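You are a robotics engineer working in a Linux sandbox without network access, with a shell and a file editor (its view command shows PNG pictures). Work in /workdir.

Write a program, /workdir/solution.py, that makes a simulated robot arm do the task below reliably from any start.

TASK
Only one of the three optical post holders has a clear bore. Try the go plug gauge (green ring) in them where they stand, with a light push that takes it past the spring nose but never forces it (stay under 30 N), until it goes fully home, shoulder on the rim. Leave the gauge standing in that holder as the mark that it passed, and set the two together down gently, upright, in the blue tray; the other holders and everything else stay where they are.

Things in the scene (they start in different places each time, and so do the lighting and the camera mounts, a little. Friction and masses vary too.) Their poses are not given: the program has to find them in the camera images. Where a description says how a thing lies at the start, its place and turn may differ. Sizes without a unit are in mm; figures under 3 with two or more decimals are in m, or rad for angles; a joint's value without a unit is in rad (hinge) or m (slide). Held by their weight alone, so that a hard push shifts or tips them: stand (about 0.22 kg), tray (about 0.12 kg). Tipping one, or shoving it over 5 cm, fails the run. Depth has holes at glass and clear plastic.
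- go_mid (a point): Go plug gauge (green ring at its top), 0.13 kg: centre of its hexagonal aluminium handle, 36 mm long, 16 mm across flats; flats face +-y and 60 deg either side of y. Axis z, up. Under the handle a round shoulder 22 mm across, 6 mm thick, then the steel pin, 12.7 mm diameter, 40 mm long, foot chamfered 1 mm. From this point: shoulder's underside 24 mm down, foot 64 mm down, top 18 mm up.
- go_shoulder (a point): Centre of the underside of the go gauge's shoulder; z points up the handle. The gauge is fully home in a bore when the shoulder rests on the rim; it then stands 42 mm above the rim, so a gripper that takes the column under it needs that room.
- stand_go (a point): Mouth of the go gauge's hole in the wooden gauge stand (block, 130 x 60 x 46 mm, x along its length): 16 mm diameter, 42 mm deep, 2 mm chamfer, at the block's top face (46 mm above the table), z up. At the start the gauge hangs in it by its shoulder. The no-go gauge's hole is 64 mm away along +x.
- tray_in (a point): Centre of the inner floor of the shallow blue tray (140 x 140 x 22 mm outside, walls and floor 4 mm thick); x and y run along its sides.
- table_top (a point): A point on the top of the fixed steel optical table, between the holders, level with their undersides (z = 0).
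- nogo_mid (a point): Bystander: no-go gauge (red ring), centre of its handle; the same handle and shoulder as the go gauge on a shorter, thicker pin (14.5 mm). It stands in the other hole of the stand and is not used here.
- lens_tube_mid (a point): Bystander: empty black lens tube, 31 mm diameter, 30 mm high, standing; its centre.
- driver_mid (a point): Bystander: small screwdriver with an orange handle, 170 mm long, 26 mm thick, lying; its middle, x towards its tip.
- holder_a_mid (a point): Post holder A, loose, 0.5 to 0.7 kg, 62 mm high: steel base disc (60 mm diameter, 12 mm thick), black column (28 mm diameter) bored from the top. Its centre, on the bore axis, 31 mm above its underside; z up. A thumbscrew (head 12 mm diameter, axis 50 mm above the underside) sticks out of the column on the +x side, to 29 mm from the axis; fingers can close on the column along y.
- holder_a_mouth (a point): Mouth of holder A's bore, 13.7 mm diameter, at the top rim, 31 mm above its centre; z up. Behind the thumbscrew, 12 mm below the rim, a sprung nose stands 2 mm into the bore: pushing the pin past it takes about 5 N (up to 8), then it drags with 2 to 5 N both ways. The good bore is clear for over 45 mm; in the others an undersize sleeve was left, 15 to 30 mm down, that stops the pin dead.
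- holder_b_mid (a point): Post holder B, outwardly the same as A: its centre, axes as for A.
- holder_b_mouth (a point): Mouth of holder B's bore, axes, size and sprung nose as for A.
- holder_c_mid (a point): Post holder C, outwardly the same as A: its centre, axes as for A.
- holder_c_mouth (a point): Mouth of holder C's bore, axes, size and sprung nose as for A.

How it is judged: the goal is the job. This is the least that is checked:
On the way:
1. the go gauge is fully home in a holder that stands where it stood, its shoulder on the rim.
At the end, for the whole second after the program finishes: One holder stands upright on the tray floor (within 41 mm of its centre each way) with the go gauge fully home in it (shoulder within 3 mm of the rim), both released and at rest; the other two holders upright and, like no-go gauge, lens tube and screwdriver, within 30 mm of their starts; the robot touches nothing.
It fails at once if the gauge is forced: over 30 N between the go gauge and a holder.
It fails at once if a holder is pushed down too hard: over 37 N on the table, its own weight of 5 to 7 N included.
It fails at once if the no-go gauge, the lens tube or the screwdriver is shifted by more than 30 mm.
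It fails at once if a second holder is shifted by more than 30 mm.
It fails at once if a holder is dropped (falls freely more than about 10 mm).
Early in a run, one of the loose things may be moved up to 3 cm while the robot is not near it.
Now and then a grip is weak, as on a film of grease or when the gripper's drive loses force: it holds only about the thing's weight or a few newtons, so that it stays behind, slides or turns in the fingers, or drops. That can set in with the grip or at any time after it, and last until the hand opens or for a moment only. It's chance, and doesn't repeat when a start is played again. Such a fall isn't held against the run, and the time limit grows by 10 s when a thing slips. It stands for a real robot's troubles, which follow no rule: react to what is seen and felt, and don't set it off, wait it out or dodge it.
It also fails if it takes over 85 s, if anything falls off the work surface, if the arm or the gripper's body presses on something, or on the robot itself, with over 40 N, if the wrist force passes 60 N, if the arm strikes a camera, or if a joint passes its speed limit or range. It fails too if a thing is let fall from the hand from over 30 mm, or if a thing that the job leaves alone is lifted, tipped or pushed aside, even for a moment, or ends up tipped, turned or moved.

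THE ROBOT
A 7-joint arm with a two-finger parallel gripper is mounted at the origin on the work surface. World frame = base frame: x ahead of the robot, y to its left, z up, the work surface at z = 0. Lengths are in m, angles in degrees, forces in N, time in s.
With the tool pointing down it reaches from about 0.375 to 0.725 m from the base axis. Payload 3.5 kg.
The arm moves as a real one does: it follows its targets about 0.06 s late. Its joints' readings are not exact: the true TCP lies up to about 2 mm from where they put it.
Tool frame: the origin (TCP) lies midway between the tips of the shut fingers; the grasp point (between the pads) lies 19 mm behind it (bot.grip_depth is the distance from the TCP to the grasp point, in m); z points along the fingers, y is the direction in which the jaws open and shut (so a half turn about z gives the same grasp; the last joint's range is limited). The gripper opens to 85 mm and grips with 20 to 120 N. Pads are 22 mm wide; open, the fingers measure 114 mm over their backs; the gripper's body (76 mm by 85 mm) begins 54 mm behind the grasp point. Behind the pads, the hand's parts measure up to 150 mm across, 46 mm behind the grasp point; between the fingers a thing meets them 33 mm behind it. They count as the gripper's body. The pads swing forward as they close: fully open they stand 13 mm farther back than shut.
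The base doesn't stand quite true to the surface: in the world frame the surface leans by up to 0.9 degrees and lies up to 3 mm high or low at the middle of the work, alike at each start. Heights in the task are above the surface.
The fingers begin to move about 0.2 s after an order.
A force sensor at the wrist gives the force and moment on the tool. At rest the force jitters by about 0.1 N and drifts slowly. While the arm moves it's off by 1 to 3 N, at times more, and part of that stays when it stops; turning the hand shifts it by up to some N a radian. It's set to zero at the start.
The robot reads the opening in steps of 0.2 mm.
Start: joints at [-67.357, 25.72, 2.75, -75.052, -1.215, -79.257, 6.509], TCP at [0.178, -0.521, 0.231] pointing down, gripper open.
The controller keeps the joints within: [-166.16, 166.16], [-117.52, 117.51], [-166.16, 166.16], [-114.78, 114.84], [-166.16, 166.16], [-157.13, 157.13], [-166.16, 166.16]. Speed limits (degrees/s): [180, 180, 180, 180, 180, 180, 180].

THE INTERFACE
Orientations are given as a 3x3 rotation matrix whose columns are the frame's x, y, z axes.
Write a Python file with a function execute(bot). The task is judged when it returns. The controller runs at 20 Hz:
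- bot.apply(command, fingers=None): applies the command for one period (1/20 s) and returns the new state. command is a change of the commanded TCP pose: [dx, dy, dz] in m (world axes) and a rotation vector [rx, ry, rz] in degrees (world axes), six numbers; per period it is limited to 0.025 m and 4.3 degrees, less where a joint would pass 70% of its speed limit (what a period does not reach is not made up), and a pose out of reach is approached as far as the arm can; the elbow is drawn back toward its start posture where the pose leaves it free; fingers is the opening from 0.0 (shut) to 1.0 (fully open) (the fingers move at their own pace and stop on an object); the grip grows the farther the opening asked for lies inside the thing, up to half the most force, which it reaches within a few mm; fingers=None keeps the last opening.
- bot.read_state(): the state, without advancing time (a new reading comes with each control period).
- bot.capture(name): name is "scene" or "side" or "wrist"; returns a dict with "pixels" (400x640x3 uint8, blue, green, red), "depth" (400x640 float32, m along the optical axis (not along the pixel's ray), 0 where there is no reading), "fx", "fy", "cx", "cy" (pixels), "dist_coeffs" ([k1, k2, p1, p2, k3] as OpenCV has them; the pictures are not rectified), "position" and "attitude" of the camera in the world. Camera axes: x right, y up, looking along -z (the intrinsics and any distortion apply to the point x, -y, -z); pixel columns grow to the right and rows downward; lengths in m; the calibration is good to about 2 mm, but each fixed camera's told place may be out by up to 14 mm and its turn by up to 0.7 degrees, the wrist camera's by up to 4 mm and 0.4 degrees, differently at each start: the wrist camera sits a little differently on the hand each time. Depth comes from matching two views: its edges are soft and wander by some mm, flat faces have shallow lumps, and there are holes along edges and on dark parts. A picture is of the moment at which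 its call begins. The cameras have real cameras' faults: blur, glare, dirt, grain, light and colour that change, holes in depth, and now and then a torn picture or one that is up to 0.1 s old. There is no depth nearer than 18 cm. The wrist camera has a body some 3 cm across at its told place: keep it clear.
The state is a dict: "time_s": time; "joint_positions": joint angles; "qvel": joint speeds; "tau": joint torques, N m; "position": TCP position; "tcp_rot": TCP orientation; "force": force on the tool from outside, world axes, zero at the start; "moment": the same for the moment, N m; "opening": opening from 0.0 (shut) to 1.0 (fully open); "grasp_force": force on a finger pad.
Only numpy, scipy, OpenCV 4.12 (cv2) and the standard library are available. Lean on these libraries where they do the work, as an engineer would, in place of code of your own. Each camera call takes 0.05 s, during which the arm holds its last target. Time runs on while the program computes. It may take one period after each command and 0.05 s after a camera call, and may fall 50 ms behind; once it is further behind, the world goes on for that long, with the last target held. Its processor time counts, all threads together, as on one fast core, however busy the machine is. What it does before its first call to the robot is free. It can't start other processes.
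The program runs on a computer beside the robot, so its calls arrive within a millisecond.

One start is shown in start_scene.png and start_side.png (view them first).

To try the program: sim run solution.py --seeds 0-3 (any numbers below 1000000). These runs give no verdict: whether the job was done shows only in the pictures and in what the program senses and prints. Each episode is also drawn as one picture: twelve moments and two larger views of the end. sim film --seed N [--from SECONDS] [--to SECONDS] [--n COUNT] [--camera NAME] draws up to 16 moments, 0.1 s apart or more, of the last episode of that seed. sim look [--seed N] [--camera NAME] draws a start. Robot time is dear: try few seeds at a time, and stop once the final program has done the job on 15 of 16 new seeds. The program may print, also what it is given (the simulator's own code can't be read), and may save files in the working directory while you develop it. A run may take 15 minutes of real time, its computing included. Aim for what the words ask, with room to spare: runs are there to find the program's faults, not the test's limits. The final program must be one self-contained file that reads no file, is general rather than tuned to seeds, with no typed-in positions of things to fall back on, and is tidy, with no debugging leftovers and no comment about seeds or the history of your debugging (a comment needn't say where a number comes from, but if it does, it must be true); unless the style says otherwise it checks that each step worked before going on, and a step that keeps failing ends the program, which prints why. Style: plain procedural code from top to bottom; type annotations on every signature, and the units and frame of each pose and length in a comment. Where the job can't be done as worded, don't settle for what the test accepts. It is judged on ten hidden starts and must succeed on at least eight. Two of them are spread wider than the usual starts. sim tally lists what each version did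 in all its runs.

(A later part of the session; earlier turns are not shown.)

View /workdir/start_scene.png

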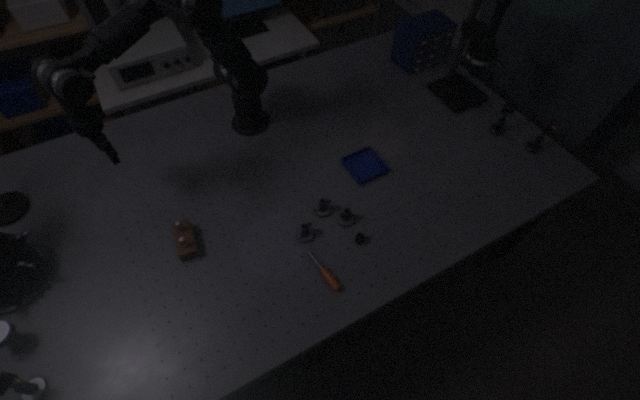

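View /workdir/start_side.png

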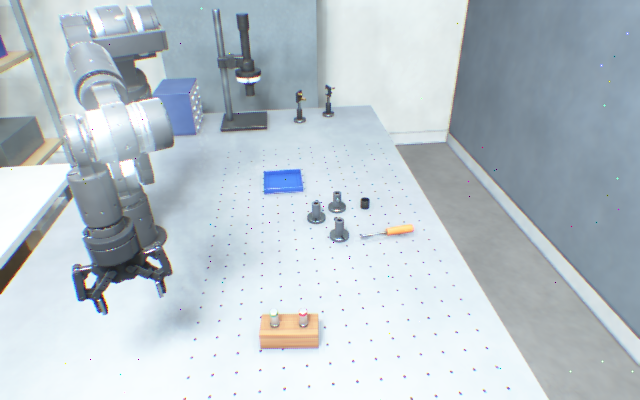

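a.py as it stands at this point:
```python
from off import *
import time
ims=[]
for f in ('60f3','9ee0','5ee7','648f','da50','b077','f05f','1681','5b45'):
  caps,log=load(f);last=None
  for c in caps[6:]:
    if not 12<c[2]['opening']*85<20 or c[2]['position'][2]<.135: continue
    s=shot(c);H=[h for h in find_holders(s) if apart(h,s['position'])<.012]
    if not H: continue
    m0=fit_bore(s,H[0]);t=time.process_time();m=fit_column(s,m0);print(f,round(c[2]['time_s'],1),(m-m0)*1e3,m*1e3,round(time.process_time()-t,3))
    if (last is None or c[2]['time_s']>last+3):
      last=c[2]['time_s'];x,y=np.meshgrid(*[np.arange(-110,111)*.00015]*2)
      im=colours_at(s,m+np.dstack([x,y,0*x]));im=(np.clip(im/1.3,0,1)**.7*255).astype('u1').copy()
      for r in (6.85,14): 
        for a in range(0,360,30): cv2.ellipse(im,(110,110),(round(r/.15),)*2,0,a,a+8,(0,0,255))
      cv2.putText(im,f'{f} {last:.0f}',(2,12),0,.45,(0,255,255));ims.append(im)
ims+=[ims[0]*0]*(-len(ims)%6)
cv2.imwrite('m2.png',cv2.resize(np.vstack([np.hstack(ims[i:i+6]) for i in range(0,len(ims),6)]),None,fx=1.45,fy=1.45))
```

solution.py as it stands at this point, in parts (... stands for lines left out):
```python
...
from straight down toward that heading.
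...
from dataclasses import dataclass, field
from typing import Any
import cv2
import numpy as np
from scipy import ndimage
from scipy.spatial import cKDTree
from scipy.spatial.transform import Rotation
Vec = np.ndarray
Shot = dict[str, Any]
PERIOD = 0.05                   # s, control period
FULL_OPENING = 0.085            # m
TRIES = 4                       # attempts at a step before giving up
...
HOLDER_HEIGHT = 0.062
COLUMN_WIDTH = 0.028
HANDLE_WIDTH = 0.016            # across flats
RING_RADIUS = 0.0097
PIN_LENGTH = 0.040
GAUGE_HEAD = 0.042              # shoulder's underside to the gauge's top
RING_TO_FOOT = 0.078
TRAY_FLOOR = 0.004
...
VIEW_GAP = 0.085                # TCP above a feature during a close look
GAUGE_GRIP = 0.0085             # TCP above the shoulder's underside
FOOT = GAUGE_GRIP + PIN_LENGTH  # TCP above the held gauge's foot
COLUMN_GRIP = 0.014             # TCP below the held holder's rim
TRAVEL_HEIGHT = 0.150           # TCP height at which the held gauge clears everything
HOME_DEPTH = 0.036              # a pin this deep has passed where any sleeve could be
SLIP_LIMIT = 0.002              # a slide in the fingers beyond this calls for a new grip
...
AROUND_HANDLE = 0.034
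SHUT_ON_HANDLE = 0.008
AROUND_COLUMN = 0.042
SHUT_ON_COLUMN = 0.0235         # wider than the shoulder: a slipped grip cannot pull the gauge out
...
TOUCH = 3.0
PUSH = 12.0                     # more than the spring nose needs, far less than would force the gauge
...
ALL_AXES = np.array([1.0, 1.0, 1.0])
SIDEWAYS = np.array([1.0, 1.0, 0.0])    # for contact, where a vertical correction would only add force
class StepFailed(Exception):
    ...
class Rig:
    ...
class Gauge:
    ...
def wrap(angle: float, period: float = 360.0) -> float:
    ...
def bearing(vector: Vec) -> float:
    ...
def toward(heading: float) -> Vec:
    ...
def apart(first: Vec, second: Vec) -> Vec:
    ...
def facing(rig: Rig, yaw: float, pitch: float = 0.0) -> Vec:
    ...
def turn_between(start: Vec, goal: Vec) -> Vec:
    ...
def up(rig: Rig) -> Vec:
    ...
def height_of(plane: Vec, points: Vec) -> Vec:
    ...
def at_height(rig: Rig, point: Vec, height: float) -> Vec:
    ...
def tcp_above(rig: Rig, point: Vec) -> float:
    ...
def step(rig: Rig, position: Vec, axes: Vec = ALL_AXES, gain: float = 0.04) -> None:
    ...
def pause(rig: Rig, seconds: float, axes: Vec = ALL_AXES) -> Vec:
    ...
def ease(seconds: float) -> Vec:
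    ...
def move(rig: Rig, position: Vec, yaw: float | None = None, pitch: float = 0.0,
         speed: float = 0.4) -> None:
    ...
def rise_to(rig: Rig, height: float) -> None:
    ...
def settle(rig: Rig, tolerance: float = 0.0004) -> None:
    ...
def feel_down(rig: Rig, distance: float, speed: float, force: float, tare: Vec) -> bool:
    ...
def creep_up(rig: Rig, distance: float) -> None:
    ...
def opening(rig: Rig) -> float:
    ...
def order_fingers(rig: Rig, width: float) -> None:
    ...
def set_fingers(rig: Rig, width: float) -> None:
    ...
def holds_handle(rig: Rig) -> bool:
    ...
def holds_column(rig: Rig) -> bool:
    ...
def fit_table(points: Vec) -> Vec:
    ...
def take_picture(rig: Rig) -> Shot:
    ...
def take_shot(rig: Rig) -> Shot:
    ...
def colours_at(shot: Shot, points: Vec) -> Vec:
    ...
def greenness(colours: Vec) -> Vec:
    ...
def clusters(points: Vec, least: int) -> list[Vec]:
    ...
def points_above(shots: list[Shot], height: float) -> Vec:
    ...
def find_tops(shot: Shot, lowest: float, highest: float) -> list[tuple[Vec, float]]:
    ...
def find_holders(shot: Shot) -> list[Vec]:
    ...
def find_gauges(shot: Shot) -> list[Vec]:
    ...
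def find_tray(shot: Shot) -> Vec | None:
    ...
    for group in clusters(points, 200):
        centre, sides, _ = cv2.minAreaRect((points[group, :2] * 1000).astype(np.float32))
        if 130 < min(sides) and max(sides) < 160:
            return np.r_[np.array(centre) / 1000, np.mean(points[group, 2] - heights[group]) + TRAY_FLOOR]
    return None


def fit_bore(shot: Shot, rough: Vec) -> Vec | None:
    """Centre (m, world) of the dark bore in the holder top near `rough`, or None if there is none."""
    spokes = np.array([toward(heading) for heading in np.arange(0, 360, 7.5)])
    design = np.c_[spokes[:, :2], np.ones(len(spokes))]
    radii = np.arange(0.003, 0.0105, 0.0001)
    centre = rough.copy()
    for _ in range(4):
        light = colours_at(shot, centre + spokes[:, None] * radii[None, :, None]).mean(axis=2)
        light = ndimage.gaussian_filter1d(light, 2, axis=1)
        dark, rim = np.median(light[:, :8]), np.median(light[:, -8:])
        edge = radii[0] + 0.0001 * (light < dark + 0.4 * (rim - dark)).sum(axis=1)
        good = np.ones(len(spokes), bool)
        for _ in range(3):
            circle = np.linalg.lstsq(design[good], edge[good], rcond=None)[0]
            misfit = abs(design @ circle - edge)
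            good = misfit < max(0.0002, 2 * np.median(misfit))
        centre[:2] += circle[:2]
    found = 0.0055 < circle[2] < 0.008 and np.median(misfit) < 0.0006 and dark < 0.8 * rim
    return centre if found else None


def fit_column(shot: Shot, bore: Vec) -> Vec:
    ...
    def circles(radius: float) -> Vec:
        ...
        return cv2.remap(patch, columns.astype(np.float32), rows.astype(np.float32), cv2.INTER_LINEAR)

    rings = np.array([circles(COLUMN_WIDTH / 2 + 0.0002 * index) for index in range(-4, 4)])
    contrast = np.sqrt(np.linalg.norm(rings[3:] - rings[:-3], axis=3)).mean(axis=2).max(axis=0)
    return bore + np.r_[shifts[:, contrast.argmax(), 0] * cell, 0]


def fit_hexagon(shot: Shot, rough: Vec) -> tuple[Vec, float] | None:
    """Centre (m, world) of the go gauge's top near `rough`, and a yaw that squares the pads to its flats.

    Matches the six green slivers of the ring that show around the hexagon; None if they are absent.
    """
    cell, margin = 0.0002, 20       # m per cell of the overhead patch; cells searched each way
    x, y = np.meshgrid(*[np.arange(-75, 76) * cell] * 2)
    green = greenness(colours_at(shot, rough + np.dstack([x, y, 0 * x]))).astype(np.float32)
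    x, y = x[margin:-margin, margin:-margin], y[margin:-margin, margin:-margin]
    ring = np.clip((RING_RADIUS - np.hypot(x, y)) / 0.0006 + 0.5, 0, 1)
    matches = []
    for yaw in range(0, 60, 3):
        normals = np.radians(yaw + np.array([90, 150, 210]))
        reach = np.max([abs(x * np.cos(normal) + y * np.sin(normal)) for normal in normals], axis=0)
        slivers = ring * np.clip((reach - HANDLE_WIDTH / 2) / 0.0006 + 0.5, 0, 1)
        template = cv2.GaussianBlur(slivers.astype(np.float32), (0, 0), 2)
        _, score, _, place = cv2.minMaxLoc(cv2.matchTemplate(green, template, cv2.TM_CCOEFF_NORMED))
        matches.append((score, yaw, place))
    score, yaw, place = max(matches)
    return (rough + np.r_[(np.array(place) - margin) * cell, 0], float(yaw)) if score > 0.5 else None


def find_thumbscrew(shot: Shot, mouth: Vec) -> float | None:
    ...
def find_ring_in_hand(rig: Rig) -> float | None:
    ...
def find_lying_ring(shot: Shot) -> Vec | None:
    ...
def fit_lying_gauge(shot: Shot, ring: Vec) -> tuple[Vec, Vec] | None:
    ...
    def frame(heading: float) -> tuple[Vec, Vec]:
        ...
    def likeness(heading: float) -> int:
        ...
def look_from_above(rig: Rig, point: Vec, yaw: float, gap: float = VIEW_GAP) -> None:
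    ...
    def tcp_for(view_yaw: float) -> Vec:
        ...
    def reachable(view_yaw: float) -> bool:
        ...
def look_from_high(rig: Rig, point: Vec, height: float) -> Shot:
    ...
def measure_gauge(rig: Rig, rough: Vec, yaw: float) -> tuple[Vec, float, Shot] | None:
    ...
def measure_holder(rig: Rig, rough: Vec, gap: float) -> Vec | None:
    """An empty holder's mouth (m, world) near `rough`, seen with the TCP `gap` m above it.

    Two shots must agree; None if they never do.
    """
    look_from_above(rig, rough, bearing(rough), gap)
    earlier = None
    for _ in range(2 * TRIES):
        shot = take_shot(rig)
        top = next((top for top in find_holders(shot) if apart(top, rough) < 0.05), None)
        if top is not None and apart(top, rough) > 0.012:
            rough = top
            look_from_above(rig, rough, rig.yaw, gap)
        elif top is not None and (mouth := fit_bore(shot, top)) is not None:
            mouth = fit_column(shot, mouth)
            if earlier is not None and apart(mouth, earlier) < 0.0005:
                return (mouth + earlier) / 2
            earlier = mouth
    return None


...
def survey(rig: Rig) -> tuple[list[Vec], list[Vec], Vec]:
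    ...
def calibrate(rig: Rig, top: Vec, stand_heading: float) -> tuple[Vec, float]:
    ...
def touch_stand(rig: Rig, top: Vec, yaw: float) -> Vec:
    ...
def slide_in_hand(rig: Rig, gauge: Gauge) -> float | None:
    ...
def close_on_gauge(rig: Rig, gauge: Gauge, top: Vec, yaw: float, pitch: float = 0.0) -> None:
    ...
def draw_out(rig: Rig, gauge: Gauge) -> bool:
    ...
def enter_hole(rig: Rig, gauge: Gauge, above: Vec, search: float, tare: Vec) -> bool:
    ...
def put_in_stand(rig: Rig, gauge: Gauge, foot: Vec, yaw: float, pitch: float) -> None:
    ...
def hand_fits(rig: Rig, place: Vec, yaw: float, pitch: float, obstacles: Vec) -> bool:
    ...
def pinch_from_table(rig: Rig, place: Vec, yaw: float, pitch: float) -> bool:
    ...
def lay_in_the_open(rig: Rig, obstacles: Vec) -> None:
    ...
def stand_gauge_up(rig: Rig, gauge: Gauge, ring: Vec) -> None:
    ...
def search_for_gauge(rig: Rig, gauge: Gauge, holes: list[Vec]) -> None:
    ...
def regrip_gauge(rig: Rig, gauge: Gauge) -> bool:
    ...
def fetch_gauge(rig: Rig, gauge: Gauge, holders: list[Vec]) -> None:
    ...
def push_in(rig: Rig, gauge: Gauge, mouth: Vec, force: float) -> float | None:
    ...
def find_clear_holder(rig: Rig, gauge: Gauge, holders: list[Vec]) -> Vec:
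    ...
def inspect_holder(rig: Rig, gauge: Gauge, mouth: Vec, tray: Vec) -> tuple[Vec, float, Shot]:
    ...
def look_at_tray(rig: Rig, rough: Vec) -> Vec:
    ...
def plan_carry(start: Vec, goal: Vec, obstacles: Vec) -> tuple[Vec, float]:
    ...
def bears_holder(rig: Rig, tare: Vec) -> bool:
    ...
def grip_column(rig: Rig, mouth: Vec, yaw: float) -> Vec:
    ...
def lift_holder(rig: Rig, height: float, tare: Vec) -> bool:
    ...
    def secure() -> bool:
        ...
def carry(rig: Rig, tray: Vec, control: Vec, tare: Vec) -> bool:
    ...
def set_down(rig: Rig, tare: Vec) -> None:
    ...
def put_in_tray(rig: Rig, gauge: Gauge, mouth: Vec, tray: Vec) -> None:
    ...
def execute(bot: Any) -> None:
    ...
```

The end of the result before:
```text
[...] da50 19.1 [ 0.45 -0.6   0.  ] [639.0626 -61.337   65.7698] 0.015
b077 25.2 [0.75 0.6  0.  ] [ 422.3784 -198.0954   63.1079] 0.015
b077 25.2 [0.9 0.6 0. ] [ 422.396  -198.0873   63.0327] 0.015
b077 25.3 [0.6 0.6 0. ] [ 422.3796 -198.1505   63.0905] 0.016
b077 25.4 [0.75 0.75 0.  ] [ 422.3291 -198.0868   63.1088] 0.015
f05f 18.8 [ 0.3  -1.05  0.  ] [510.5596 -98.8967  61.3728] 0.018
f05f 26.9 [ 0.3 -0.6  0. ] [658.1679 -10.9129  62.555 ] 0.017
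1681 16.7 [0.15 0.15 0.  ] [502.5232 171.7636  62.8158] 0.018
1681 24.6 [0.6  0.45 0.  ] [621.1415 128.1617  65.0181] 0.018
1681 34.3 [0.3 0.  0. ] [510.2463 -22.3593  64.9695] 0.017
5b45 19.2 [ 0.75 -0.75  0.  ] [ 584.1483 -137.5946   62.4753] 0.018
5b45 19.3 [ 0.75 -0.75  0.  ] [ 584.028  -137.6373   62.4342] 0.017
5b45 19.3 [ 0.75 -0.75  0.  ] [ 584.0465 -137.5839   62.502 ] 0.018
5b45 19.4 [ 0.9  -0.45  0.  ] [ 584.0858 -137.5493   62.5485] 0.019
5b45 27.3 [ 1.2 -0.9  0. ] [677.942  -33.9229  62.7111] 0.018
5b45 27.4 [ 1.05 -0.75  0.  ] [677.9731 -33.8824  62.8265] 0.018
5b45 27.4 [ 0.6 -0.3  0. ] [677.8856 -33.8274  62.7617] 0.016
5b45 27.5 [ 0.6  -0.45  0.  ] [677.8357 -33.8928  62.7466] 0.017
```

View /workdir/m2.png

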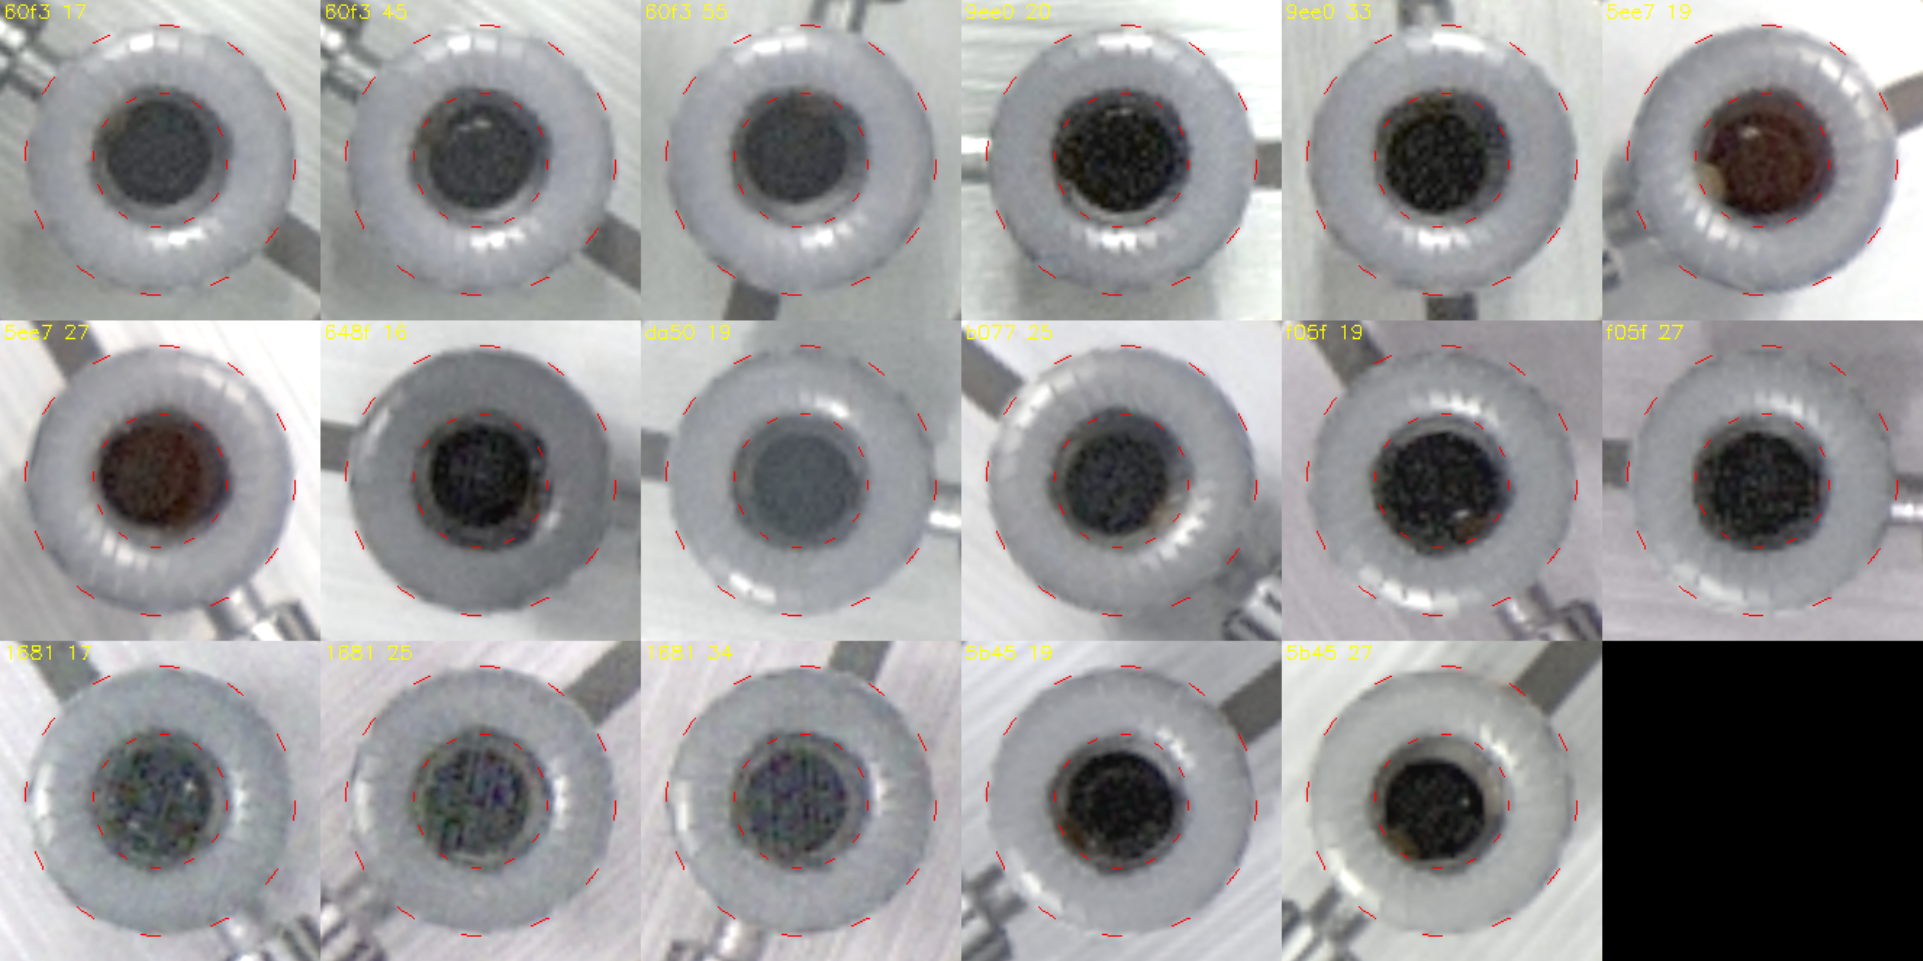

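```bash
cd /workdir; cat > ed6.py <<'E'
exec(open('ed.py').read())
a=s.index('def fit_bore');b=s.index('def fit_hexagon')
s=s[:a]+'''def overhead_patch(shot: Shot, centre: Vec, half: int) -> Vec:
    """Colours on a level grid of CELL m around a world point (m), `half` cells each way; rows run along y."""
    x, y = np.meshgrid(*[np.arange(-half, half + 1) * CELL] * 2)
    return colours_at(shot, centre + np.dstack([x, y, 0 * x])).astype(np.float32)


def fit_column(shot: Shot, rough: Vec) -> Vec | None:
    """Centre (m, world) of the holder's top near `rough`, or None if its outline is not there.

    The outline is used because side light shifts the dark of the bore by up to a millimetre.
    """
    half, margin = 90, 13           # cells: the patch's half size, and the search each way
    patch = cv2.GaussianBlur(overhead_patch(shot, rough, half), (0, 0), 1.5)
    angles = np.radians(np.arange(0, 360, 5))
    spokes = np.array([np.cos(angles), np.sin(angles)])[:, None]
    shifts = np.mgrid[-margin:margin + 1, -margin:margin + 1].reshape(2, -1, 1)
    circles = []
    for radius in COLUMN_WIDTH / 2 / CELL + np.arange(-4, 4):
        columns, rows = (half + shifts + radius * spokes).astype(np.float32)
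        circles.append(cv2.remap(patch, columns, rows, cv2.INTER_LINEAR))
    steps = np.linalg.norm(np.array(circles[3:]) - np.array(circles[:-3]), axis=3)
    best = shifts[:, np.sqrt(steps).mean(axis=2).max(axis=0).argmax(), 0]
    return rough + np.r_[best * CELL, 0] if abs(best).max() < margin else None


'''+s[b:]
rep('''    cell, margin = 0.0002, 20       # m per cell of the overhead patch; cells searched each way
    x, y = np.meshgrid(*[np.arange(-75, 76) * cell] * 2)
    green = greenness(colours_at(shot, rough + np.dstack([x, y, 0 * x]))).astype(np.float32)
    x, y = x[margin:-margin, margin:-margin], y[margin:-margin, margin:-margin]
''','''    half, margin = 55, 20           # cells: the template's half size, and the search each way
    green = greenness(overhead_patch(shot, rough, half + margin))
    x, y = np.meshgrid(*[np.arange(-half, half + 1) * CELL] * 2)
''')
rep("- margin) * cell, 0]","- margin) * CELL, 0]")
rep('''(mouth := fit_bore(shot, top)) is not None:
            mouth = fit_column(shot, mouth)
''','''(mouth := fit_column(shot, top)) is not None:
''')
rep("TRIES = 4 ","CELL = 0.0002                   # m, grid of the fine fits\nTRIES = 4 ")
open('solution.py','w').write(s)
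E
python3 ed6.py; sed -i 's/m0=fit_bore(s,H\[0\])/m0=H[0]/' a.py; python3 a.py | awk 'NR%2==0'; sed -n '/^def survey/,$p' solution.py
```

```text
60f3 16.9 [-0.2 -0.8  0. ] [507.9767  40.9892  62.8591] 0.022
60f3 16.9 [-0.8  0.   0. ] [507.759   40.9078  62.9218] 0.021
60f3 45.0 [-0.4 -0.8  0. ] [508.4889  39.1567  62.8675] 0.024
60f3 45.1 [-0.2  0.   0. ] [508.5296  39.3913  62.8703] 0.023
60f3 55.3 [-0.6  0.   0. ] [575.0829 -42.9048  64.6187] 0.022
60f3 55.4 [-0.6  0.   0. ] [575.0675 -42.9651  64.5777] 0.025
9ee0 19.9 [-0.6 -0.4  0. ] [656.0574 -78.1853  66.9352] 0.021
9ee0 19.9 [-0.4 -0.6  0. ] [656.116  -78.2387  66.8458] 0.021
9ee0 32.8 [-0.6  0.   0. ] [549.8202  22.3842  64.3254] 0.018
9ee0 32.9 [-0.4 -0.4  0. ] [549.9134  22.2025  64.2696] 0.018
5ee7 18.6 [-0.2 -0.8  0. ] [433.3632 -77.7361  63.9128] 0.019
5ee7 18.7 [ 0.  -0.8  0. ] [433.4611 -77.7463  63.8651] 0.02
5ee7 26.7 [-0.4 -1.   0. ] [485.3753 116.9048  62.8349] 0.02
5ee7 26.8 [-0.4 -1.   0. ] [485.2547 117.145   62.7973] 0.02
648f 16.4 [-1.  -1.4  0. ] [545.3936  91.2034  60.4501] 0.02
648f 16.5 [-0.2 -0.8  0. ] [545.2795  91.2155  60.4542] 0.02
da50 18.9 [-0.2 -0.4  0. ] [639.1395 -61.2328  65.8466] 0.02
da50 19.0 [-0.6 -0.6  0. ] [639.1225 -61.4443  65.8916] 0.019
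b077 25.2 [-0.4 -0.4  0. ] [ 422.2632 -198.2242   63.1079] 0.021
b077 25.3 [ 0.  -0.4  0. ] [ 422.3932 -198.0442   63.0905] 0.021
f05f 18.8 [-0.8 -0.8  0. ] [510.6097 -98.8847  61.3728] 0.021
1681 16.7 [-0.2 -0.4  0. ] [502.5591 171.8403  62.8158] 0.015
1681 34.3 [-0.2 -0.6  0. ] [510.1485 -22.4165  64.9695] 0.013
5b45 19.3 [-0.2 -1.   0. ] [ 584.1436 -137.7302   62.4342] 0.019
5b45 19.4 [-0.2 -0.6  0. ] [ 583.9769 -137.5065   62.5485] 0.019
5b45 27.4 [-0.4 -0.4  0. ] [677.7992 -33.7807  62.8265] 0.019
5b45 27.5 [-0.4 -1.   0. ] [677.8793 -33.9332  62.7466] 0.016
def survey(rig: Rig) -> tuple[list[Vec], list[Vec], Vec]:
    """Sweep the reach from high up: the holders' tops, the go and no-go tops, and the tray (m, world)."""
    for headings, pitch in (((-32, 0, 32), 16), ((40, 0, -40), 30), ((-45, 0, 45), 0)):
        for heading in headings:
            move(rig, toward(heading) * 0.46 + [0, 0, 0.42], heading, pitch)
            pause(rig, 0.25)
            rig.views.append(take_shot(rig))
        rig.plane = np.median([shot["plane"] for shot in rig.views], axis=0)
        holders, gauges, tray = [], [], None
        for shot in rig.views:
            for top in find_holders(shot):
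                holders = [other for other in holders if apart(other, top) > 0.05] + [top]
            pair = find_gauges(shot)
            if len(pair) == 2 and abs(apart(*pair) - 0.064) < 0.012:
                gauges = pair
            seen = find_tray(shot)
            tray = tray if seen is None else seen
        # A gauge cut off by a picture's edge can pass for a holder.
        holders = [top for top in holders if all(apart(top, other) > 0.045 for other in gauges)]
        if len(holders) == 3 and gauges and tray is not None:
            return holders, gauges, tray
    raise StepFailed(f"the survey found {len(holders)} holders, {len(gauges)} gauges "
                     f"and {'no' if tray is None else 'the'} tray")


def calibrate(rig: Rig, top: Vec, stand_heading: float) -> tuple[Vec, float]:
    """Find the camera's sideways error and the table's lean from two views of the gauge.

    Errors fixed to the hand turn with it between the views, and the scene does not. Returns the
    gauge's top (m, world) and a gripping yaw with the jaws across the stand.
    """
    along = bearing(top) + wrap(stand_heading - bearing(top), 180)
    for _ in range(TRIES):
        first = measure_gauge(rig, top, along + (90 if along < bearing(top) else -90))
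        if first is None:
            continue
        top, yaw = first[0], along + wrap(first[1] - along, 60)
        second = measure_gauge(rig, top, yaw if abs(yaw - rig.yaw) > 50 else 2 * yaw - rig.yaw)
        if second is None:
            continue
        tool = second[2]["tool"]
        turn = (first[2]["tool"] - tool)[:2, :2]
        if np.linalg.norm(turn, 2) < 0.5:
            along = bearing(top)
            continue
        offset = np.r_[np.linalg.solve(turn, (first[0] - second[0])[:2]), 0]
        skew = np.linalg.solve(turn, (first[2]["plane"] - second[2]["plane"])[:2])
        slope = second[2]["plane"][:2] - tool[:2, :2] @ skew
        if np.linalg.norm(offset) < 0.008:
            rig.offset = offset
            rig.level = Rotation.from_rotvec([slope[1], -slope[0], 0]).as_matrix()
            return second[0] - tool @ offset, yaw
    raise StepFailed("no two consistent close views of the go gauge")


def touch_stand(rig: Rig, top: Vec, yaw: float) -> Vec:
    """Feel for the stand beside the gauge, which gives the camera's error in height.

    Takes the gauge's top and returns the mouth of its hole (m, world).
    """
    seen = top - up(rig) * GAUGE_HEAD
    move(rig, top + up(rig) * 0.010, yaw)
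    move(rig, seen + up(rig) * 0.008)
    tare = pause(rig, 0.25)
    if not feel_down(rig, 0.018, 0.008, TOUCH, tare):
        raise StepFailed("the stand is not felt where it was seen")
    error = tcp_above(rig, seen) + 0.001    # at this opening the fingertips are 1 mm behind the TCP
    rig.offset = rig.offset + [0, 0, error]
    return seen + up(rig) * error


# ---------------------------------------------------------------- handling the gauge

def slide_in_hand(rig: Rig, gauge: Gauge) -> float | None:
    """How far (m) the gauge has slid down in the fingers since it was gripped; None if it is gone."""
    if not holds_handle(rig):
        return None
    ring = None if gauge.ring is None else find_ring_in_hand(rig)
    return 0.0 if ring is None else ring - gauge.ring


def close_on_gauge(rig: Rig, gauge: Gauge, top: Vec, yaw: float, pitch: float = 0.0) -> None:
    """With the open fingers over or around the handle, grip the gauge whose top is at `top` (m, world)."""
    move(rig, top + facing(rig, yaw, pitch)[:, 2] * (GAUGE_HEAD - GAUGE_GRIP), yaw, pitch)
    settle(rig)
    set_fingers(rig, SHUT_ON_HANDLE)
    gauge.shift = float((top - rig.state["position"]) @ rig.rotation[:, 0])
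    gauge.ring = find_ring_in_hand(rig)


def draw_out(rig: Rig, gauge: Gauge) -> bool:
    """Pull the gripped gauge out of its hole. If it slips, leave it standing there and return False."""
    if holds_handle(rig):
        tare = rig.state["force"]
        lift = max(FOOT - 0.007 - tcp_above(rig, gauge.seat), 0.0)      # the foot stays in the hole
        creep_up(rig, lift)
        slide = slide_in_hand(rig, gauge)
        if slide is not None and abs(slide) < SLIP_LIMIT:
            move(rig, at_height(rig, rig.position, TRAVEL_HEIGHT), pitch=rig.pitch)
            gauge.seat = None
            return True
        if slide is not None:
            feel_down(rig, lift - slide, 0.02, 2 * TOUCH, tare)
    print("The gauge slipped; gripping it again.")
    set_fingers(rig, AROUND_HANDLE)
    return False


def enter_hole(rig: Rig, gauge: Gauge, above: Vec, search: float, tare: Vec) -> bool:
    """Lower the held pin 6 mm into a hole; `above` is the TCP (m, world) that puts the foot at its mouth.

    If the foot lands on the rim, places `search` m around are tried.
    """
    slide = slide_in_hand(rig, gauge) or 0.0
    for shift in [np.zeros(3)] + [toward(rig.yaw + turn) * search for turn in (0, 180, 60, 240, 120, 300)]:
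        if shift.any():
            creep_up(rig, 0.003)
            move(rig, above + shift + up(rig) * 0.003, pitch=rig.pitch)
            settle(rig)
        if not feel_down(rig, tcp_above(rig, above) + 0.006, 0.012, 3 * TOUCH, tare):
            return True
        now = slide_in_hand(rig, gauge)
        if now is None:
            return False
        if now - slide - tcp_above(rig, above) > 0.005:     # it has slid down into the hole
            return True
    return False


def put_in_stand(rig: Rig, gauge: Gauge, foot: Vec, yaw: float, pitch: float) -> None:
    """Stand the held gauge, its foot at `foot` (m, tool frame), in the stand and let go of it."""
    above = gauge.stand - facing(rig, yaw, pitch) @ foot
    move(rig, above + up(rig) * 0.075, yaw)     # yaw first: pitched outward, the wrist runs out of range
    move(rig, above + up(rig) * 0.030, yaw, pitch)
    move(rig, above + up(rig) * 0.008, yaw, pitch)
    settle(rig, 0.0015)
    tare = pause(rig, 0.15)
    if holds_handle(rig) and enter_hole(rig, gauge, above, 0.005, tare):
        feel_down(rig, PIN_LENGTH - 0.008, 0.025, 2 * TOUCH, tare)
        gauge.seat = gauge.stand
    elif holds_handle(rig):
        raise StepFailed("the gauge does not go back into the stand")
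    set_fingers(rig, AROUND_HANDLE)
    move(rig, rig.position + up(rig) * 0.04, pitch=pitch)
    move(rig, at_height(rig, rig.position, TRAVEL_HEIGHT + 0.03))


def hand_fits(rig: Rig, place: Vec, yaw: float, pitch: float, obstacles: Vec) -> bool:
    """Whether the hand, open around the handle, can come straight down at `place` among the obstacles (m, world)."""
    heights = height_of(rig.plane, obstacles)
    ahead, aside = (obstacles - place) @ toward(yaw), (obstacles - place) @ toward(yaw + 90)
    # The hand's half thickness and half width, with a margin, by height above the fingertips.
    thickness = np.interp(heights, [0.035, 0.045, 0.065, 0.075], [0.015, 0.024, 0.024, 0.044])
    width = np.interp(heights, [0.030, 0.050], [0.034, 0.056])
    overhang = -np.tan(np.radians(pitch)) * heights
    return np.sum((ahead > -thickness) & (ahead < thickness + overhang) & (abs(aside) < width)) < 8


def pinch_from_table(rig: Rig, place: Vec, yaw: float, pitch: float) -> bool:
    """Close the fingertips, just off the table, around `place` (m, world); False if they cannot get down."""
    move(rig, at_height(rig, place, 0.10), yaw, pitch)
    move(rig, at_height(rig, place, 0.07), yaw, pitch)
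    tare = pause(rig, 0.15)
    if not feel_down(rig, 0.061, 0.045, 2 * TOUCH, tare):
        feel_down(rig, 0.018, 0.008, TOUCH, tare)
    if height_of(rig.plane, rig.state["position"]) > 0.009:
        rise_to(rig, TRAVEL_HEIGHT)
        return False
    creep_up(rig, 0.002)
    settle(rig, 0.001)
    order_fingers(rig, HANDLE_WIDTH + 0.005)
    pause(rig, 0.15)
    set_fingers(rig, SHUT_ON_HANDLE)
    return True


def lay_in_the_open(rig: Rig, obstacles: Vec) -> None:
    """Lay the pinched gauge down again where it is well clear of the obstacles (m, world)."""
    here = rig.position
    places = here + np.mgrid[-0.2:0.201:0.02, -0.2:0.201:0.02, 0:1].reshape(3, -1).T
    places = places[abs(np.hypot(places[:, 0], places[:, 1]) - 0.56) < 0.12]
    room = cKDTree(obstacles[:, :2]).query(places[:, :2])[0].clip(max=0.13)
    place = places[np.argmax(room - 0.1 * apart(places, here))]
    rise_to(rig, 0.11)
    move(rig, at_height(rig, place, 0.11))
    move(rig, at_height(rig, place, 0.025))
    feel_down(rig, 0.030, 0.015, TOUCH, pause(rig, 0.2))
    set_fingers(rig, AROUND_HANDLE)
    rise_to(rig, 0.11)


def stand_gauge_up(rig: Rig, gauge: Gauge, ring: Vec) -> None:
    """Pick up the lying gauge, whose ring is near `ring` (m, world), and put it back in the stand.

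    If the hand does not fit around its handle, it is first moved into the open by its pin.
    """
    for _ in range(2):
        look_from_above(rig, ring, rig.yaw, 0.13)
        shot = take_shot(rig)
        ring = find_lying_ring(shot)
        fit = None if ring is None else fit_lying_gauge(shot, ring)
        if fit is None:
            return
        foot, axis = fit
        handle, pin = foot + axis * 0.064, foot + axis * 0.015
        obstacles = points_above([shot, rig.views[-1]], 0.008)
        on_axis = foot + np.outer(np.clip((obstacles - foot) @ axis, 0, PIN_LENGTH + GAUGE_HEAD), axis)
        obstacles = obstacles[np.linalg.norm(obstacles - on_axis, axis=1) > 0.016]
        # With the gauge's top toward tool x, the camera stays above the hand as the gauge is turned upright.
        yaw, pitch = bearing(handle) + float(np.clip(wrap(bearing(axis) - bearing(handle)), -150, 150)), -15.0
        if hand_fits(rig, handle, yaw, pitch, obstacles) and pinch_from_table(rig, handle, yaw, pitch):
            break
        yaw = bearing(pin) + wrap(bearing(axis) - bearing(pin), 180)
        if not (hand_fits(rig, pin, yaw, 0.0, obstacles) and pinch_from_table(rig, pin, yaw, 0.0)):
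            raise StepFailed("the dropped gauge lies where the hand cannot get at it")
        lay_in_the_open(rig, np.concatenate([obstacles, points_above(rig.views, 0.012)]))
        ring = at_height(rig, rig.position + axis * 0.03, 0.015)
    else:
        return
    gauge.ring = None       # held crosswise, the ring tells nothing about slip
    incline = np.arcsin(axis @ up(rig))
    axis = rig.level @ (toward(yaw) * np.cos(incline) + [0, 0, np.sin(incline)])
    foot = rig.state["tcp_rot"].T @ (handle - axis * 0.064 - rig.state["position"]) * [1, 0, 1]
    rise_to(rig, TRAVEL_HEIGHT + 0.03)
    if holds_handle(rig):
        # The hand comes in nearly level from the stand's outer side, the no-go gauge ahead of it.
        side = np.sign(gauge.stand[1])
        across = side * wrap(bearing(gauge.stand) - gauge.stand_heading) + 70
        put_in_stand(rig, gauge, foot, bearing(gauge.stand) - side * min(across, 85),
                     pitch + 90 - np.degrees(incline))


def search_for_gauge(rig: Rig, gauge: Gauge, holes: list[Vec]) -> None:
    """Look for the dropped gauge: note which of the holes (m, world) it stands in, or stand it up."""
    start = rig.position
    for place, height in ((start, 0.26), (start + toward(bearing(start)) * 0.1, 0.34),
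                          (start - toward(bearing(start)) * 0.1, 0.34)):
        shot = look_from_high(rig, place, height)
        gauge.seat = next((hole for hole in holes for top in find_gauges(shot)
                           if apart(hole, top) < 0.015), None)
        if gauge.seat is not None:
            return
        ring = find_lying_ring(shot)
        if ring is not None:
            stand_gauge_up(rig, gauge, ring)
            return


def regrip_gauge(rig: Rig, gauge: Gauge) -> bool:
    """Find the gauge in its hole and grip it along its axis; False if it does not stand there."""
    rise_to(rig, TRAVEL_HEIGHT)
    found = measure_gauge(rig, gauge.seat + up(rig) * (GAUGE_HEAD + 0.008), bearing(gauge.seat))
    if found is None:
        gauge.seat = None
        return False
    top, flats, _ = found
    square_to = gauge.stand_heading if gauge.seat is gauge.stand else rig.yaw
    yaw = bearing(top) + wrap(square_to + wrap(flats - square_to, 60) - bearing(top), 180)
    proud = (top - gauge.seat) @ up(rig) - GAUGE_HEAD
    pitch = 0.0
    if proud > 0.004:       # not resting on its shoulder, it leans about the middle of the pin's buried part
        pivot = gauge.seat - up(rig) * (PIN_LENGTH - proud) / 2
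        lean = facing(rig, yaw).T @ (pivot - top)
        pitch = float(np.clip(np.degrees(np.arctan2(lean[0], lean[2])), -4, 4))
    move(rig, top + up(rig) * 0.010, yaw, pitch)
    close_on_gauge(rig, gauge, top, yaw, pitch)
    if pitch:
        move(rig, gauge.seat + up(rig) * tcp_above(rig, gauge.seat), speed=0.01)
    return True


def fetch_gauge(rig: Rig, gauge: Gauge, holders: list[Vec]) -> None:
    """Get the gauge back into the fingers and clear of its hole, wherever it has got to."""
    for _ in range(TRIES):
        if opening(rig) < AROUND_HANDLE - 0.002:
            set_fingers(rig, AROUND_HANDLE)
        if gauge.seat is None:
            rise_to(rig, TRAVEL_HEIGHT)
            search_for_gauge(rig, gauge, holders + [gauge.stand])
        if gauge.seat is not None and regrip_gauge(rig, gauge) and draw_out(rig, gauge):
            return
    raise StepFailed("the gauge cannot be got back into the fingers")


def push_in(rig: Rig, gauge: Gauge, mouth: Vec, force: float) -> float | None:
    """Push the held gauge into the bore at `mouth` (m, world) with `force` N at most.

    Returns how deep (m) the pin went, or None if it was lost or did not enter.
    """
    slide = slide_in_hand(rig, gauge)
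    if slide is None:
        return None
    above = mouth - rig.rotation @ [gauge.shift, 0, FOOT + slide]
    move(rig, above + up(rig) * 0.008)
    settle(rig, 0.0006)
    tare = pause(rig, 0.15)
    if not holds_handle(rig) or not enter_hole(rig, gauge, above, 0.0018, tare):
        return None
    gauge.seat = mouth
    stopped = feel_down(rig, PIN_LENGTH + slide, 0.013, force, tare)
    depth = FOOT - tcp_above(rig, mouth)
    slide = slide_in_hand(rig, gauge)
    return depth + slide if stopped and slide is not None else None


def find_clear_holder(rig: Rig, gauge: Gauge, holders: list[Vec]) -> Vec:
    """Try the gauge in the holders (tops, m, world) until it goes home; leave it there, return that mouth."""
    for force in (PUSH, 1.4 * PUSH):
        for index in range(len(holders)):
            for _ in range(TRIES):
                if not holds_handle(rig):
                    fetch_gauge(rig, gauge, holders)
                slide = slide_in_hand(rig, gauge) or 0.0
                mouth = measure_holder(rig, holders[index], VIEW_GAP + max(slide, 0.0))
                if mouth is None:
                    continue
                holders[index] = mouth
                depth = push_in(rig, gauge, mouth, force)
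                if depth is not None:
                    break
                print("The try did not go through; starting it again.")
                if gauge.seat is not None:
                    set_fingers(rig, AROUND_HANDLE)
                elif holds_handle(rig):     # it may have turned in the fingers: the stand rights it
                    rise_to(rig, TRAVEL_HEIGHT + 0.02)
                    foot = np.array([gauge.shift, 0, FOOT + (slide_in_hand(rig, gauge) or 0.0)])
                    put_in_stand(rig, gauge, foot, gauge.stand_heading, 0.0)
            else:
                raise StepFailed(f"the gauge cannot be got into holder {index + 1}")
            print(f"Holder {index + 1}: the pin stops {depth * 1000:.1f} mm down.")
            if depth > HOME_DEPTH:
                set_fingers(rig, AROUND_COLUMN)
                return mouth
            draw_out(rig, gauge)
    raise StepFailed("the gauge goes home in none of the holders")


# ---------------------------------------------------------------- handling the holder

def inspect_holder(rig: Rig, gauge: Gauge, mouth: Vec, tray: Vec) -> tuple[Vec, float, Shot]:
    """Look at the holder near `mouth`, on the table or in the `tray` (m, world), with the gauge in it.

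    Presses the gauge home if it is not. Returns the mouth, a yaw that keeps the jaws clear of the
    thumbscrew, and the shot.
    """
    for _ in range(TRIES):
        rise_to(rig, TRAVEL_HEIGHT)
        found = measure_gauge(rig, mouth + up(rig) * GAUGE_HEAD, rig.yaw)
        if found is None:
            continue
        top, flats, shot = found
        floor = TRAY_FLOOR if apart(top, tray) < 0.06 else 0.0
        proud = float(height_of(shot["plane"], top)) - floor - HOLDER_HEIGHT - GAUGE_HEAD
        mouth = top - up(rig) * (GAUGE_HEAD + proud)
        if proud > 0.0015:
            print(f"The gauge stands {proud * 1000:.1f} mm proud; pressing it home.")
            yaw = rig.yaw + wrap(flats - rig.yaw, 60)
            move(rig, top + up(rig) * 0.010, yaw)
            close_on_gauge(rig, gauge, top, yaw)
            tare = pause(rig, 0.15, SIDEWAYS)
            feel_down(rig, proud + 0.005, 0.010, PUSH, tare)
            set_fingers(rig, AROUND_COLUMN)
        elif (screw := find_thumbscrew(shot, mouth)) is not None:
            return mouth, bearing(mouth) + wrap(screw - bearing(mouth), 180), shot
    raise StepFailed("the holder is not seen upright with the gauge home in it")


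def look_at_tray(rig: Rig, rough: Vec) -> Vec:
    """The centre of the tray's floor (m, world) as it is now."""
    rise_to(rig, TRAVEL_HEIGHT)
    for height in (0.27, 0.33, 0.39):
        tray = find_tray(look_from_high(rig, rough, height))
        if tray is not None:
            return tray
    raise StepFailed("the tray is no longer seen")


def plan_carry(start: Vec, goal: Vec, obstacles: Vec) -> tuple[Vec, float]:
    """A low way from `start` to `goal` around the obstacle points (m, world).

    Returns the middle control point of a quadratic Bezier curve, and the height (m) at which to
    carry the holder's underside: just over the tray's wall, or over everything if there is no way.
    """
    shifts = np.mgrid[-0.3:0.301:0.03, -0.3:0.301:0.03, 0:1].reshape(3, -1).T
    controls = (start + goal) / 2 + shifts
    share = np.linspace(0, 1, 40)[None, :, None]
    ways = ((1 - share) ** 2 * start + 2 * share * (1 - share) * controls[:, None] + share ** 2 * goal)[..., :2]
    cells = np.unique(np.round(obstacles[:, :2] / 0.004), axis=0) * 0.004
    room = cKDTree(cells).query(ways, distance_upper_bound=0.07)[0].clip(max=0.065)
    needed = min(0.048, room[0, 0] - 0.002, room[0, -1] - 0.002)
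    radius = np.linalg.norm(ways, axis=2)
    in_reach = ((radius > min(0.38, radius[0, 0], radius[0, -1]) - 0.001)
                & (radius < max(0.72, radius[0, 0], radius[0, -1]) + 0.001))
    usable = (in_reach & (room > max(needed, 0.036))).all(axis=1)
    if not usable.any():
        return (start + goal) / 2, 0.11
    cost = np.linalg.norm(np.diff(ways, axis=1), axis=2).sum(axis=1) - 6 * room.min(axis=1)
    return controls[np.argmin(np.where(usable, cost, np.inf))], 0.035


def bears_holder(rig: Rig, tare: Vec) -> bool:
    """Whether the holder hangs in the fingers, judged at rest against the empty hand's force `tare` (N)."""
    weight = (tare - pause(rig, 0.25, SIDEWAYS)) @ up(rig)
    return holds_column(rig) and weight > 3.5


def grip_column(rig: Rig, mouth: Vec, yaw: float) -> Vec:
    """Grip the column below `mouth` (m, world); return the empty hand's force reading (N, world)."""
    order_fingers(rig, AROUND_COLUMN)
    move(rig, mouth + up(rig) * (GAUGE_HEAD + 0.010), yaw)
    move(rig, mouth + up(rig) * 0.006, speed=0.12)
    settle(rig, 0.001)
    tare = pause(rig, 0.15)
    if feel_down(rig, 0.006 + COLUMN_GRIP, 0.02, 2 * TOUCH, tare):
        creep_up(rig, 0.002)
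    order_fingers(rig, COLUMN_WIDTH + 0.003)    # closing in two stages softens the pads' landing
    pause(rig, 0.15)
    set_fingers(rig, SHUT_ON_COLUMN)
    return tare


def lift_holder(rig: Rig, height: float, tare: Vec) -> bool:
    """Raise the gripped holder to `height` m; False if it stays behind or slides in the fingers."""
    ring = find_ring_in_hand(rig)

    def secure() -> bool:
        """Whether the holder hangs where it was gripped."""
        if not bears_holder(rig, tare):
            return False
        now = None if ring is None else find_ring_in_hand(rig)
        return now is None or abs(now - ring) < SLIP_LIMIT

    creep_up(rig, 0.006)
    if not secure():
        return False
    move(rig, at_height(rig, rig.position, height + HOLDER_HEIGHT - COLUMN_GRIP), speed=0.07)
    return secure()


def carry(rig: Rig, tray: Vec, control: Vec, tare: Vec) -> bool:
    """Carry the holder at its present height along a planned curve to over the tray (m, world).

    Stops at once, and returns False, if the holder is lost.
    """
    start = rig.position
    height = float(height_of(rig.plane, start))
    control, goal = at_height(rig, control, height), tray + up(rig) * (height - TRAY_FLOOR)
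    length = (apart(start, control) + apart(control, goal) + apart(start, goal)) / 2
    light = 0
    for share in ease(0.5 + length / 0.13):
        step(rig, (1 - share) ** 2 * start + 2 * share * (1 - share) * control + share ** 2 * goal)
        light = light + 1 if (tare - rig.state["force"]) @ up(rig) < 2.0 else 0
        if (light >= 2 or not holds_column(rig)) and not bears_holder(rig, tare):
            return False
    return True


def set_down(rig: Rig, tare: Vec) -> None:
    """Lower the holder, if it hangs in the fingers, until its weight is off the hand; then let go."""
    table = HOLDER_HEIGHT - COLUMN_GRIP     # TCP height with the holder on the table
    brisk = height_of(rig.plane, rig.position) - table - TRAY_FLOOR - COLUMN_GRIP
    if brisk > 0 and holds_column(rig):
        move(rig, rig.position - up(rig) * brisk, speed=0.1)
    for _ in range(TRIES):
        if not bears_holder(rig, tare):
            break
        feel_down(rig, height_of(rig.plane, rig.position) - table + 0.004, 0.008, 4.5, tare - up(rig) * 6.0)
    else:
        raise StepFailed("the holder does not come to rest where it is set down")
    set_fingers(rig, AROUND_COLUMN if holds_column(rig) else 0.065)


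def put_in_tray(rig: Rig, gauge: Gauge, mouth: Vec, tray: Vec) -> None:
    """Move the holder at `mouth`, gauge and all, to the tray near `tray` (m, world) and check the result."""
    tray = look_at_tray(rig, tray)
    earlier = points_above(rig.views, 0.027)
    earlier = earlier[apart(earlier, mouth) > 0.065]    # this holder, even if moved since, is no obstacle
    for _ in range(TRIES + 1):
        mouth, yaw, shot = inspect_holder(rig, gauge, mouth, tray)
        if apart(mouth, tray) < 0.025:
            return
        obstacles = np.concatenate([earlier, points_above([shot], 0.027)])
        control, height = plan_carry(mouth, tray, obstacles[apart(obstacles, mouth) > 0.036])
        tare = grip_column(rig, mouth, yaw)
        if not (lift_holder(rig, height, tare) and carry(rig, tray, control, tare)):
            print("The holder slipped; gripping it again.")
        set_down(rig, tare)
        mouth = at_height(rig, rig.position, HOLDER_HEIGHT)
    raise StepFailed("the holder cannot be got into the tray")


# ---------------------------------------------------------------- the job

def execute(bot: Any) -> None:
    """Do the job; if a step keeps failing, stop and print why."""
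    state = bot.read_state()
    tcp, tool, wrist = state["position"], state["tcp_rot"], bot.capture("wrist")
    rig = Rig(bot, state, camera=tool.T @ (wrist["position"] - tcp), mount=tool.T @ wrist["attitude"],
              position=tcp, rotation=tool, yaw=bearing(tool[:, 0]))
    try:
        holders, (go, no_go), tray = survey(rig)
        stand_heading = bearing(no_go - go)
        order_fingers(rig, AROUND_HANDLE)
        top, yaw = calibrate(rig, go, stand_heading)
        stand = touch_stand(rig, top, yaw)

        gauge = Gauge(stand, stand_heading, seat=stand)
        close_on_gauge(rig, gauge, stand + up(rig) * GAUGE_HEAD, yaw)
        draw_out(rig, gauge)
        holders.sort(key=lambda holder: apart(holder, stand))
        mouth = find_clear_holder(rig, gauge, holders)

        put_in_tray(rig, gauge, mouth, tray)
        print("Done: the holder stands in the tray with the gauge home.")
    except StepFailed as failure:
        print(f"Stopped: {failure}.")
```

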